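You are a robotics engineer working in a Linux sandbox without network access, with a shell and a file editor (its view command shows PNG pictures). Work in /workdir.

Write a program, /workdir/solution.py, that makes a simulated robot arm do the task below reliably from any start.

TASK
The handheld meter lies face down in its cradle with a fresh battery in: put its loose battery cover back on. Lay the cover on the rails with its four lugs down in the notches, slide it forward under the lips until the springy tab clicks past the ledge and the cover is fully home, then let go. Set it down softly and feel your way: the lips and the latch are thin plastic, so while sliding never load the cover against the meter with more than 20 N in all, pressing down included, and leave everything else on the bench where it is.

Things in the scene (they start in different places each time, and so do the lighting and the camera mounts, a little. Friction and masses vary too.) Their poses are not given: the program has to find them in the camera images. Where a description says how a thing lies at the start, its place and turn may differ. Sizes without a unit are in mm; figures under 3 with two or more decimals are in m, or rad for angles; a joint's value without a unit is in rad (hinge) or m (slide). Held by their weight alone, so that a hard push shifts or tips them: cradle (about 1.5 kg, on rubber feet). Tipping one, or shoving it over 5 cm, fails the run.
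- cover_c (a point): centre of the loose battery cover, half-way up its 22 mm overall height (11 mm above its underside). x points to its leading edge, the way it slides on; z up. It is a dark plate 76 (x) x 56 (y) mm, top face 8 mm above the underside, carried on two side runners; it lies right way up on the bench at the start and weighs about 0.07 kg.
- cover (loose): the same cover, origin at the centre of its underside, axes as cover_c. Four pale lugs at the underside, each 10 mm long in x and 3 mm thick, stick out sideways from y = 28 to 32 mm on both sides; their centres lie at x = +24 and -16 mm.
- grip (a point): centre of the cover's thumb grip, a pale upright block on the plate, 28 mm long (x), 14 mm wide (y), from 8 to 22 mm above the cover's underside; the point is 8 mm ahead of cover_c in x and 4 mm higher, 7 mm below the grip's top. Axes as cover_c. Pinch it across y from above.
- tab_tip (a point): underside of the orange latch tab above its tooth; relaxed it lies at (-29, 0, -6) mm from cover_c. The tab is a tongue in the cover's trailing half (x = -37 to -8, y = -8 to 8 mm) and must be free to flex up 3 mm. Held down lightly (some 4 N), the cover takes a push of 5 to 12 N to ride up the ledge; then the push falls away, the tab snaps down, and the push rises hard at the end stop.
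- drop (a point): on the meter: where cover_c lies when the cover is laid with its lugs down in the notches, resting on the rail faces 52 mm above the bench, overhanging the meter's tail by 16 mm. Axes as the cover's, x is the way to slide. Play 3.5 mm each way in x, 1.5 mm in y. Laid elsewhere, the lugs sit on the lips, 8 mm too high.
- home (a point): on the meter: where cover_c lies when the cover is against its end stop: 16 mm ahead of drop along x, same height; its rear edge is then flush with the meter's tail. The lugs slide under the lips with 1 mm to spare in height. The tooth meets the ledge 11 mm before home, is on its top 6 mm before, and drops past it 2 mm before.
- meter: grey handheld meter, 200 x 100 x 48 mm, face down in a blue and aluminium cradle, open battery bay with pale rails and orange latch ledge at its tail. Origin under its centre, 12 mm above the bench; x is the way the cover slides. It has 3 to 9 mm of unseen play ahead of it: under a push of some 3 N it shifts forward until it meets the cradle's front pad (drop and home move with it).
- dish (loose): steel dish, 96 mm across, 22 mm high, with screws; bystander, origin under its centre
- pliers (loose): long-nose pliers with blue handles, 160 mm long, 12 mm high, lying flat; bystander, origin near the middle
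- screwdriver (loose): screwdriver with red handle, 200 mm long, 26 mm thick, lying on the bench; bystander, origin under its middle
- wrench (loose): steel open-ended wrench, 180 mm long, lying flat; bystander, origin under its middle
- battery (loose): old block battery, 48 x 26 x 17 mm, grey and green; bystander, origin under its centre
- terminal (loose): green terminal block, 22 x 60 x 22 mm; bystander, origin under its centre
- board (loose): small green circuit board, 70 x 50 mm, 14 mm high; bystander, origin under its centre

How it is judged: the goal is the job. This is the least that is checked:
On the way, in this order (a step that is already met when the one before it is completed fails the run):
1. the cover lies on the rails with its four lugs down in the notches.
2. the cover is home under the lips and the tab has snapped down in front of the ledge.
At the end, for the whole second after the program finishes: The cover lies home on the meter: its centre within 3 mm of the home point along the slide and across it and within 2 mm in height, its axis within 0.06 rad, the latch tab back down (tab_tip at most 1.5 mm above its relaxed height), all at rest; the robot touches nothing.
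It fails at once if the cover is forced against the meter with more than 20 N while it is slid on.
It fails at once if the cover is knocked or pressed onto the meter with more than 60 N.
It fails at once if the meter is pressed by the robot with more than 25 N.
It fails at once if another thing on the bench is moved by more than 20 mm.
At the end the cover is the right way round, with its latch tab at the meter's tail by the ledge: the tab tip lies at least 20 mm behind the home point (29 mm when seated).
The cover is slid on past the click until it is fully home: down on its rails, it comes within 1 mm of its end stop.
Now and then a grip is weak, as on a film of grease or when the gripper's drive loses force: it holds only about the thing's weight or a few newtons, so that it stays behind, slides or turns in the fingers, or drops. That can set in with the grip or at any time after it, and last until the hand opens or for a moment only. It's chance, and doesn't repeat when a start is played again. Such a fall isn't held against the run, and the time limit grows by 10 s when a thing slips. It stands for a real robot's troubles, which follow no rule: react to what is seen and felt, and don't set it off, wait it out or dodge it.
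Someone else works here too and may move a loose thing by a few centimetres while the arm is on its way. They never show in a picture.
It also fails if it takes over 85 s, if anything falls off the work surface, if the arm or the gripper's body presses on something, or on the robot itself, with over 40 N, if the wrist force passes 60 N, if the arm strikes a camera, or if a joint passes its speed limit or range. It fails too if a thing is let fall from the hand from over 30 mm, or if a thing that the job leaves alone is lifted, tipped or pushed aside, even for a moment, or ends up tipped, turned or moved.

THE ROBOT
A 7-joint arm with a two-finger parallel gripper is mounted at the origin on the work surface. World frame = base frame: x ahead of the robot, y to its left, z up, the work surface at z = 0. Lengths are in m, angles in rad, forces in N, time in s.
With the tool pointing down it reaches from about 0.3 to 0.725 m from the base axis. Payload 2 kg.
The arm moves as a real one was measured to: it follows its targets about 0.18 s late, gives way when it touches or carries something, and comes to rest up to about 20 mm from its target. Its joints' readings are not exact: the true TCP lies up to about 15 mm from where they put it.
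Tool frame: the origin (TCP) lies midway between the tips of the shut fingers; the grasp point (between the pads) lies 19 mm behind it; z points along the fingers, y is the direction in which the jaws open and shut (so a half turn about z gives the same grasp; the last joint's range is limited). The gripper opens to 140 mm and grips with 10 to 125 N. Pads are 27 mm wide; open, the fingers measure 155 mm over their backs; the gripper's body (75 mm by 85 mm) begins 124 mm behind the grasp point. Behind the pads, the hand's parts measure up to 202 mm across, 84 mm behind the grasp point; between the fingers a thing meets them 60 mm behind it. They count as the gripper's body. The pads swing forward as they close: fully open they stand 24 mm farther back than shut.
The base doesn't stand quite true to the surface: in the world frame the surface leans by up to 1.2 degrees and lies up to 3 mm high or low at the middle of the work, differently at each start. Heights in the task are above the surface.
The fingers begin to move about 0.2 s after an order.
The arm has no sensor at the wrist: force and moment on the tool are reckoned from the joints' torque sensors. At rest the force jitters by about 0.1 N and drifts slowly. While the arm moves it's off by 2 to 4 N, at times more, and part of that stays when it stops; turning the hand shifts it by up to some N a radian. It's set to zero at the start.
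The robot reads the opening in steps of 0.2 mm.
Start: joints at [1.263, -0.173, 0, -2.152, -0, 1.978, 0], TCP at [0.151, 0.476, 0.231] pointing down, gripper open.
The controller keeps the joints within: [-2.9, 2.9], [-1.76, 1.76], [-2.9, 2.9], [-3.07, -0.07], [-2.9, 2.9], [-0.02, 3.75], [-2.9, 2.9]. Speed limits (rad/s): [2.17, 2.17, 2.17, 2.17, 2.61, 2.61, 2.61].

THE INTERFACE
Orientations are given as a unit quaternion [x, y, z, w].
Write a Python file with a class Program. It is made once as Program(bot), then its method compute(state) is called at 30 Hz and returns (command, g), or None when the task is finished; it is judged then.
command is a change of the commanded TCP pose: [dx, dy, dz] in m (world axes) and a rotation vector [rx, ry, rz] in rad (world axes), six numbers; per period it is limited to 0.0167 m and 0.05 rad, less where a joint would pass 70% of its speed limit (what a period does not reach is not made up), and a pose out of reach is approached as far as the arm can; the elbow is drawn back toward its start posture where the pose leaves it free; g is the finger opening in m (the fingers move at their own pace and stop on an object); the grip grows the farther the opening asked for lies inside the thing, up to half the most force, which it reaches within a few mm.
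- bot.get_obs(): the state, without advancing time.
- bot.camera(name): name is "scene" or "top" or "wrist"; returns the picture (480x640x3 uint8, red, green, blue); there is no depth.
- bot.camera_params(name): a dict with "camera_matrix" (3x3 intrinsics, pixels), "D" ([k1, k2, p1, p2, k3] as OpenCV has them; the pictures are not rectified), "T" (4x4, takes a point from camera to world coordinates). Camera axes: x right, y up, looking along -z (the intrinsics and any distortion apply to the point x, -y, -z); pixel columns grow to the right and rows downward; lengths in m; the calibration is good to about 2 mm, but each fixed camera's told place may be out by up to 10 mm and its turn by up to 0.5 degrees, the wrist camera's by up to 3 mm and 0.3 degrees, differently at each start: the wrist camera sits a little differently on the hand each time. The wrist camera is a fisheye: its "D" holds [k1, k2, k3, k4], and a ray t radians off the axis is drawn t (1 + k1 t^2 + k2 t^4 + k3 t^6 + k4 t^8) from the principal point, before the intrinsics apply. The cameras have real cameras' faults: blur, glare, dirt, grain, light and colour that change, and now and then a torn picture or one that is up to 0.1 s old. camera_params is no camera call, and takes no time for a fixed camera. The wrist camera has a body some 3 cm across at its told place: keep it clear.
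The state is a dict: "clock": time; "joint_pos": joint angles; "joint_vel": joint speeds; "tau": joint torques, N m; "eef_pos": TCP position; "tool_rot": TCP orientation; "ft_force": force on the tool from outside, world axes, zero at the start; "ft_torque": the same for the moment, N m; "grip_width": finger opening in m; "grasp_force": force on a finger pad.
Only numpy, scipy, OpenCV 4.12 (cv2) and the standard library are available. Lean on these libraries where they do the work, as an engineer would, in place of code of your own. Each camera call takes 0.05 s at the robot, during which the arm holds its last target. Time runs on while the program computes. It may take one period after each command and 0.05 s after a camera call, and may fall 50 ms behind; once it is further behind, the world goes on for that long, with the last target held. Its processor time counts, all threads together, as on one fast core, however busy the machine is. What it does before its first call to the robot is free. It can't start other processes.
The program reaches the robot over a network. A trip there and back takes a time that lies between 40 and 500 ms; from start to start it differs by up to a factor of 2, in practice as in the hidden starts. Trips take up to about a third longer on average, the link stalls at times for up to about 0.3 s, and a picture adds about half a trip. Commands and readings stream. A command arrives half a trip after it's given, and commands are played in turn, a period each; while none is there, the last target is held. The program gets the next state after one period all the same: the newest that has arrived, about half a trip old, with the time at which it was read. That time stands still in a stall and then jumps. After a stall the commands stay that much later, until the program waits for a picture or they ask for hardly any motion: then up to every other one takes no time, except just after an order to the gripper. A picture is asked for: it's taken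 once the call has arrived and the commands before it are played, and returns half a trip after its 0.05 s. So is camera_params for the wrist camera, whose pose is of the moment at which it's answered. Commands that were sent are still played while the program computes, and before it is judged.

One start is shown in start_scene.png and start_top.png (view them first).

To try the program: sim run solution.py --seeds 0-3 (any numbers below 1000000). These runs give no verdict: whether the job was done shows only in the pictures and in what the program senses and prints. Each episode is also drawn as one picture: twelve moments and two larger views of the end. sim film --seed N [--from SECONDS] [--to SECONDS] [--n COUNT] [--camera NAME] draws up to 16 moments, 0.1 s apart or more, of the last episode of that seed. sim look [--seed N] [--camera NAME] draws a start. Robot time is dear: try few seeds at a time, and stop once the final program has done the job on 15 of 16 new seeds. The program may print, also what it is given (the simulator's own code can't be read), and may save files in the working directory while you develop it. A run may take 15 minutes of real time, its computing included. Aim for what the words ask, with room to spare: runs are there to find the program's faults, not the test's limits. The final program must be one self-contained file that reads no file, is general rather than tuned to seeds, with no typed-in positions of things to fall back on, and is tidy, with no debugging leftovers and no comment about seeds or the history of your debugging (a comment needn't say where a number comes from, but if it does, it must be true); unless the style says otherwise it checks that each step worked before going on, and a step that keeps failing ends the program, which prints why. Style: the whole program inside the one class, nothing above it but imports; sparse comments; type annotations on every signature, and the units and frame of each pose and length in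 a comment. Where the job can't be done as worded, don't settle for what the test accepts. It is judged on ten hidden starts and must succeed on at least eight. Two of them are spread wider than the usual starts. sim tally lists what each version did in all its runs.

View /workdir/start_scene.png

View /workdir/start_top.png

```bash
cd /workdir; ls -la; sim --help; sim run --help; sim look --help; sim film --help; nproc; python3 -c "import cv2, scipy, numpy; print(cv2.__version__, scipy.__version__, numpy.__version__)"; pip list 2>/dev/null
```

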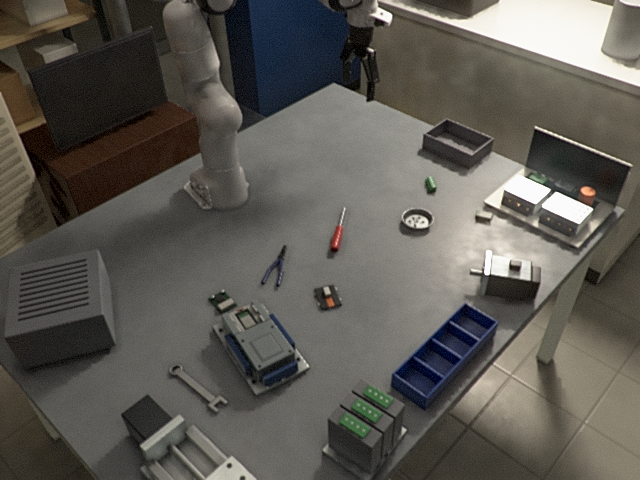

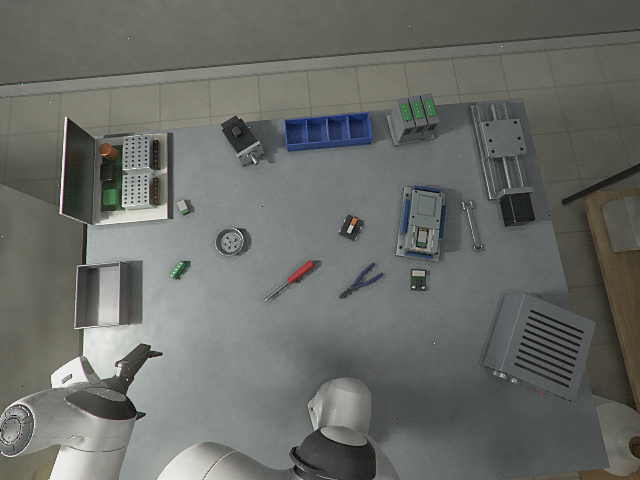

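```text
total 984
drwxr-xr-x  3 agent agent   4096 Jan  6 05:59 .
drwxr-xr-x 23 root  root    4096 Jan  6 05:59 ..
drwxr-xr-x  2 agent agent   4096 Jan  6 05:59 pics
-rw-r--r--  1 agent agent 501562 Jan  1  1970 start_scene.png
-rw-r--r--  1 agent agent 490356 Jan  1  1970 start_top.png
usage: sim [-h] {run,look,film,tally} ...

positional arguments:
  {run,look,film,tally}

options:
  -h, --help            show this help message and exit
usage: sim run [-h] [--seeds SEEDS] [--film] program

positional arguments:
  program

options:
  -h, --help     show this help message and exit
  --seeds SEEDS
  --film
usage: sim look [-h] [--seed SEED] [--camera CAMERA]

options:
  -h, --help       show this help message and exit
  --seed SEED
  --camera CAMERA
usage: sim film [-h] [--seed SEED] [--from START] [--to STOP] [--n N]
                [--camera CAMERA]

options:
  -h, --help       show this help message and exit
  --seed SEED
  --from START
  --to STOP
  --n N
  --camera CAMERA
4
4.12.0 1.16.1 2.3.5
```

```bash
cd /workdir; for s in 1 2 3; do sim look --seed $s --camera top; done; sim look --seed 1 --camera wrist; sim look --seed 1; ls -la pics; sim tally
```

```text
picture: /workdir/pics/look_1.png
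picture: /workdir/pics/look_2.png
picture: /workdir/pics/look_3.png
picture: /workdir/pics/look_4.png
picture: /workdir/pics/look_5.png
total 2356
drwxr-xr-x 2 agent agent   4096 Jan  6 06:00 .
drwxr-xr-x 3 agent agent   4096 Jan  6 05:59 ..
-rw-r--r-- 1 agent agent 439617 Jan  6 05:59 look_1.png
-rw-r--r-- 1 agent agent 633110 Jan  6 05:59 look_2.png
-rw-r--r-- 1 agent agent 481478 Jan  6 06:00 look_3.png
-rw-r--r-- 1 agent agent 364288 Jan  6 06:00 look_4.png
-rw-r--r-- 1 agent agent 476406 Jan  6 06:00 look_5.png
no runs yet
```

View /workdir/pics/look_1.png

View /workdir/pics/look_2.png

View /workdir/pics/look_3.png

View /workdir/pics/look_4.png

View /workdir/pics/look_5.png

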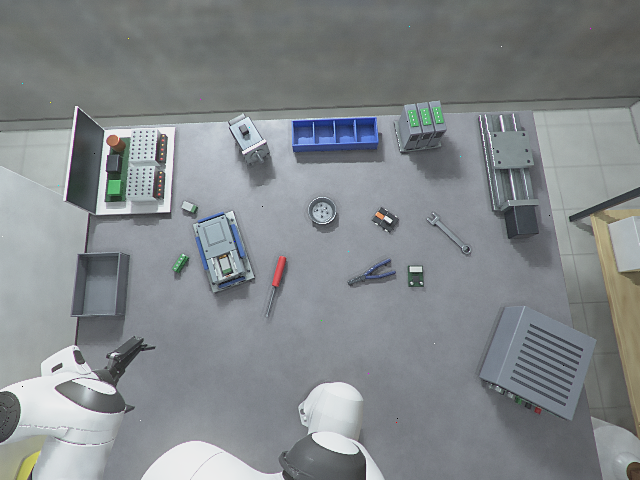

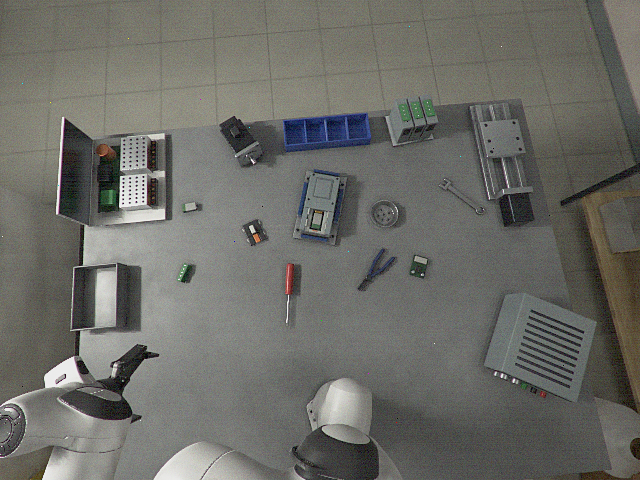

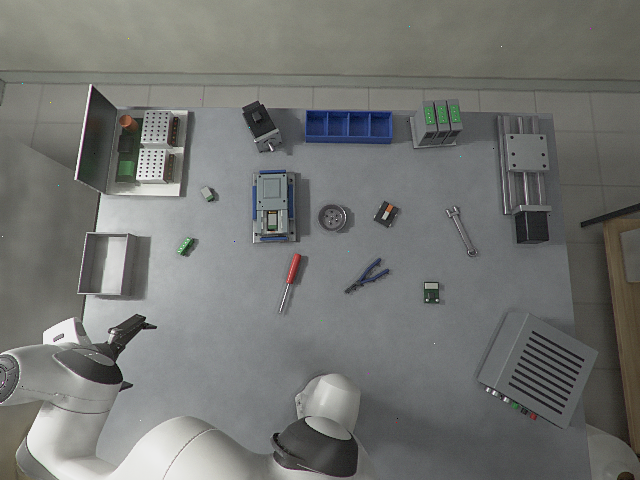

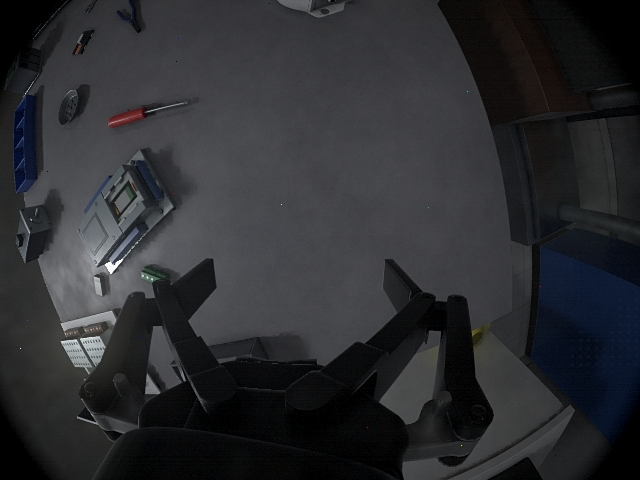

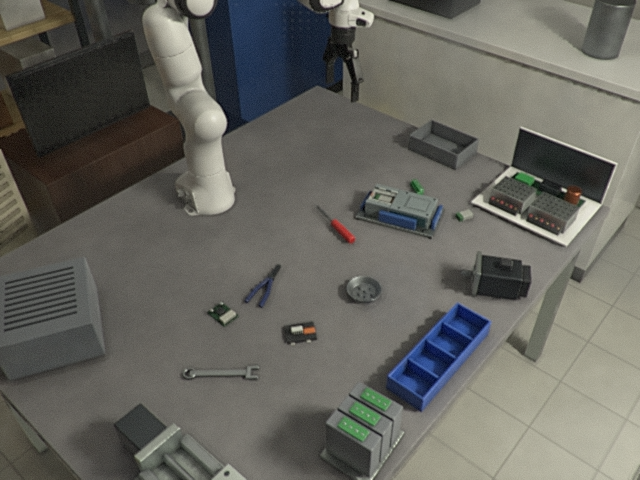

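```bash
cd /workdir; mkdir -p data dev; cat > dev/probe0.py <<'E'
import numpy as np, pickle, time, os, glob
class Program:
    def __init__(self, bot):
        self.bot=bot
    def compute(self, s):
        d={'s':s}
        for c in ['top','scene','wrist']:
            t0=self.bot.get_obs()['clock']
            d[c]=self.bot.camera(c); t1=self.bot.get_obs()['clock']; d[c+'_p']=self.bot.camera_params(c)
            print(c,t0,t1,self.bot.get_obs()['clock'])
        n=len(glob.glob('data/p0_*.pkl'))
        pickle.dump(d,open(f'data/p0_{int(time.time()*1000)%10**9}.pkl','wb'))
        np.set_printoptions(precision=4,suppress=True)
        print(s, d['top_p'],d['scene_p'],d['wrist_p'],os.getcwd(),dir(self.bot))
        return None
E
sim run dev/probe0.py --seeds 0-1; ls data
```

```text
seed 0: ran (2.11 s)
  peaks (forces smoothed over 0.04 s; joint_speed as a share of its limit): {'wrist_N': 0.05, 'joint_speed': 0.0}
  printed:
    top 0.0 0.175 0.175
    scene 0.175 0.4 0.4
    wrist 0.4 0.625 0.75
    {'clock': 0.0, 'joint_pos': array([ 1.263 , -0.1718,  0.    , -2.1535, -0.    ,  1.9785,  0.    ]), 'joint_vel': array([-0.0011, -0.0005, -0.0009, -0.    ,  0.0002,  0.0016,  0.0003]), 'tau': array([ -0.1228, -26.3279,  -0.2661,  24.154 ,   0.6414,   2.6062,
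             0.0412]), 'eef_pos': array([0.1512, 0.4757, 0.2296]), 'tool_rot': array([ 0.8071,  0.5904, -0.0013,  0.0009]), 'ft_force': array([0., 0., 0.]), 'ft_torque': array([-0.0043, -0.0028, -0.0065]), 'grasp_force': 0.0, 'grip_width': 0.139957} {'camera_matrix': array([[366.18,   0.  , 321.49],
           [  0.  , 366.23, 235.12],
           [  0.  ,   0.  ,   1.  ]]), 'D': array([-0.033 ,  0.0374,  0.0003, -0.0001, -0.013 ]), 'T': array([[-0.0277,  0.9764, -0.2141,  0.2803],
           [-0.9995, -0.03  , -0.0074, -0.0158],
           [-0.0136,  0.2138,  0.9768,  1.1888],
           [ 0.    ,  0.    ,  0.    ,  1.    ]])} {'camera_matrix': array([[603.4667,   0.    , 337.5   ],
           [  0.    , 603.4667, 254.5667],
           [  0.    ,   0.    ,   1.    ]]), 'D': array([-0.0103,  0.    ,  0.    ,  0.    ,  0.    ]), 'T': array([[ 0.7572, -0.4543,  0.4693,  1.2888],
           [ 0.6531,  0.5172, -0.5531, -0.9071],
           [ 0.0086,  0.7253,  0.6884,  1.2168],
           [ 0.    ,  0.    ,  0.    ,  1.    ]])} {'camera_matrix': array([[265.145,   0.   , 315.96 ],
           [  0.   , 265.475, 238.75 ],
           [  0.   ,   0.   ,   1.   ]]), 'D': array([-0.0184, -0.0012, -0.0013,  0.    ]), 'T': array([[-0.9528, -0.2965, -0.065 ,  0.1163],
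           [ 0.3035, -0.9305, -0.2049,  0.411 ],
           [ 0.0003, -0.2149,  0.9766,  0.4539],
           [ 0.    ,  0.    ,  0.    ,  1.    ]])} /workdir ['Unreachable', '__class__', '__delattr__', '__dict__', '__dir__', '__doc__', '__eq__', '__format__', '__ge__', '__getattribute__', '__getstate__', '__gt__', '__hash__', '__init__', '__init_subclass__', '__le__', '__lt__', '__module__', '__ne__', '__new__', '__reduce__', '__reduce_ex__', '__repr__', '__setattr__', '__sizeof__', '__str__', '__subclasshook__', '__weakref__', 'camera', 'camera_params', 'get_obs']
seed 1: ran (2.13 s)
  peaks (forces smoothed over 0.04 s; joint_speed as a share of its limit): {'wrist_N': 0.04, 'joint_speed': 0.0}
  printed:
    top 0.0 0.175 0.175
    scene 0.175 0.4 0.4
    wrist 0.4 0.6417 0.7667
    {'clock': 0.0, 'joint_pos': array([ 1.263 , -0.1718,  0.    , -2.1535,  0.    ,  1.9785, -0.    ]), 'joint_vel': array([-0.0011,  0.0003,  0.0007,  0.0011,  0.0007,  0.0005,  0.0006]), 'tau': array([ -0.4402, -25.8181,  -0.6209,  24.2821,   0.6612,   2.6583,
             0.0421]), 'eef_pos': array([0.1512, 0.4757, 0.2296]), 'tool_rot': array([ 0.8071,  0.5904, -0.0013,  0.0009]), 'ft_force': array([0., 0., 0.]), 'ft_torque': array([ 0.0064, -0.0146,  0.0043]), 'grasp_force': 0.0, 'grip_width': 0.139957} {'camera_matrix': array([[366.18,   0.  , 321.49],
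           [  0.  , 366.23, 235.12],
           [  0.  ,   0.  ,   1.  ]]), 'D': array([-0.033 ,  0.0374,  0.0003, -0.0001, -0.013 ]), 'T': array([[-0.0394,  0.9777, -0.2063,  0.2774],
           [-0.9992, -0.0407, -0.0022,  0.0108],
           [-0.0105,  0.206 ,  0.9785,  1.2081],
           [ 0.    ,  0.    ,  0.    ,  1.    ]])} {'camera_matrix': array([[603.4667,   0.    , 337.5   ],
           [  0.    , 603.4667, 254.5667],
           [  0.    ,   0.    ,   1.    ]]), 'D': array([-0.0103,  0.    ,  0.    ,  0.    ,  0.    ]), 'T': array([[ 0.7619, -0.4325,  0.482 ,  1.3124],
           [ 0.6476,  0.5143, -0.5622, -0.9124],
           [-0.0047,  0.7406,  0.672 ,  1.1701],
           [ 0.    ,  0.    ,  0.    ,  1.    ]])} {'camera_matrix': array([[265.145,   0.   , 315.96 ],
           [  0.   , 265.475, 238.75 ],
           [  0.   ,   0.   ,   1.   ]]), 'D': array([-0.0184, -0.0012, -0.0013,  0.    ]), 'T': array([[-0.9528, -0.2965, -0.065 ,  0.1163],
           [ 0.3035, -0.9305, -0.2049,  0.411 ],
           [ 0.0003, -0.2149,  0.9766,  0.4539],
           [ 0.    ,  0.    ,  0.    ,  1.    ]])} /workdir ['Unreachable', '__class__', '__delattr__', '__dict__', '__dir__', '__doc__', '__eq__', '__format__', '__ge__', '__getattribute__', '__getstate__', '__gt__', '__hash__', '__init__', '__init_subclass__', '__le__', '__lt__', '__module__', '__ne__', '__new__', '__reduce__', '__reduce_ex__', '__repr__', '__setattr__', '__sizeof__', '__str__', '__subclasshook__', '__weakref__', 'camera', 'camera_params', 'get_obs']
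2 run
p0_215244706.pkl
p0_215247958.pkl
```

```bash
cd /workdir; cat > dev/common.py <<'E'
import numpy as np, cv2, pickle, glob
from scipy.spatial.transform import Rotation as R
np.set_printoptions(precision=4,suppress=True,linewidth=160)
def proj(P,p,fish):
    T=p['T']; c=(np.asarray(P,float).reshape(-1,3)-T[:3,3])@T[:3,:3]*[1,-1,-1]
    if fish: return cv2.fisheye.projectPoints(c[None],np.zeros(3),np.zeros(3),p['camera_matrix'],p['D'])[0].reshape(-1,2)
    return cv2.projectPoints(c,np.zeros(3),np.zeros(3),p['camera_matrix'],p['D'])[0].reshape(-1,2)
def back(uv,p,fish,z):
    uv=np.asarray(uv,float).reshape(-1,1,2)
    n=(cv2.fisheye.undistortPoints if fish else cv2.undistortPoints)(uv,p['camera_matrix'],p['D']).reshape(-1,2)
    d=np.c_[n[:,0],-n[:,1],-np.ones(len(n))]@p['T'][:3,:3].T; o=p['T'][:3,3]
    return o+d*((z-o[2])/d[:,2:])
def ortho(img,p,fish,c,yaw,z,hx,hy,res):
    xs=np.arange(hx,-hx,-res); ys=np.arange(hy,-hy,-res)
    X,Y=np.meshgrid(xs,ys,indexing='ij'); cs,sn=np.cos(yaw),np.sin(yaw)
    P=np.stack([c[0]+cs*X-sn*Y,c[1]+sn*X+cs*Y,0*X+z],-1)
    uv=proj(P,p,fish).reshape(*X.shape,2).astype(np.float32)
    return cv2.remap(img,uv[...,0],uv[...,1],cv2.INTER_CUBIC)
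def save(n,img): cv2.imwrite(n,np.ascontiguousarray(img[...,::-1]))
E
cd /workdir; python3 -c "
import sys; sys.path.insert(0,'dev')
from common import *
fs=sorted(glob.glob('data/p0*'))
d=pickle.load(open(fs[0],'rb'))
c=back([(351,227)],d['top_p'],0,.01)[0];m=back([(422,238),(425,200)],d['top_p'],0,.055);print(c,m)
a=ortho(d['top'],d['top_p'],0,c,0,.01,.15,.1,.0005);b=ortho(d['top'],d['top_p'],0,m.mean(0),0,.055,.15,.1,.0005)
a2=ortho(d['scene'],d['scene_p'],0,c,0,.01,.15,.1,.0005);b2=ortho(d['scene'],d['scene_p'],0,m.mean(0),0,.055,.15,.1,.0005)
save('pics/t.png',np.hstack([a,b,a2,b2]))
"
```

View /workdir/pics/t.png

```text
[ 0.5537 -0.0866  0.01  ] [[ 0.4977 -0.3087  0.055 ]
 [ 0.6241 -0.3309  0.055 ]]
```

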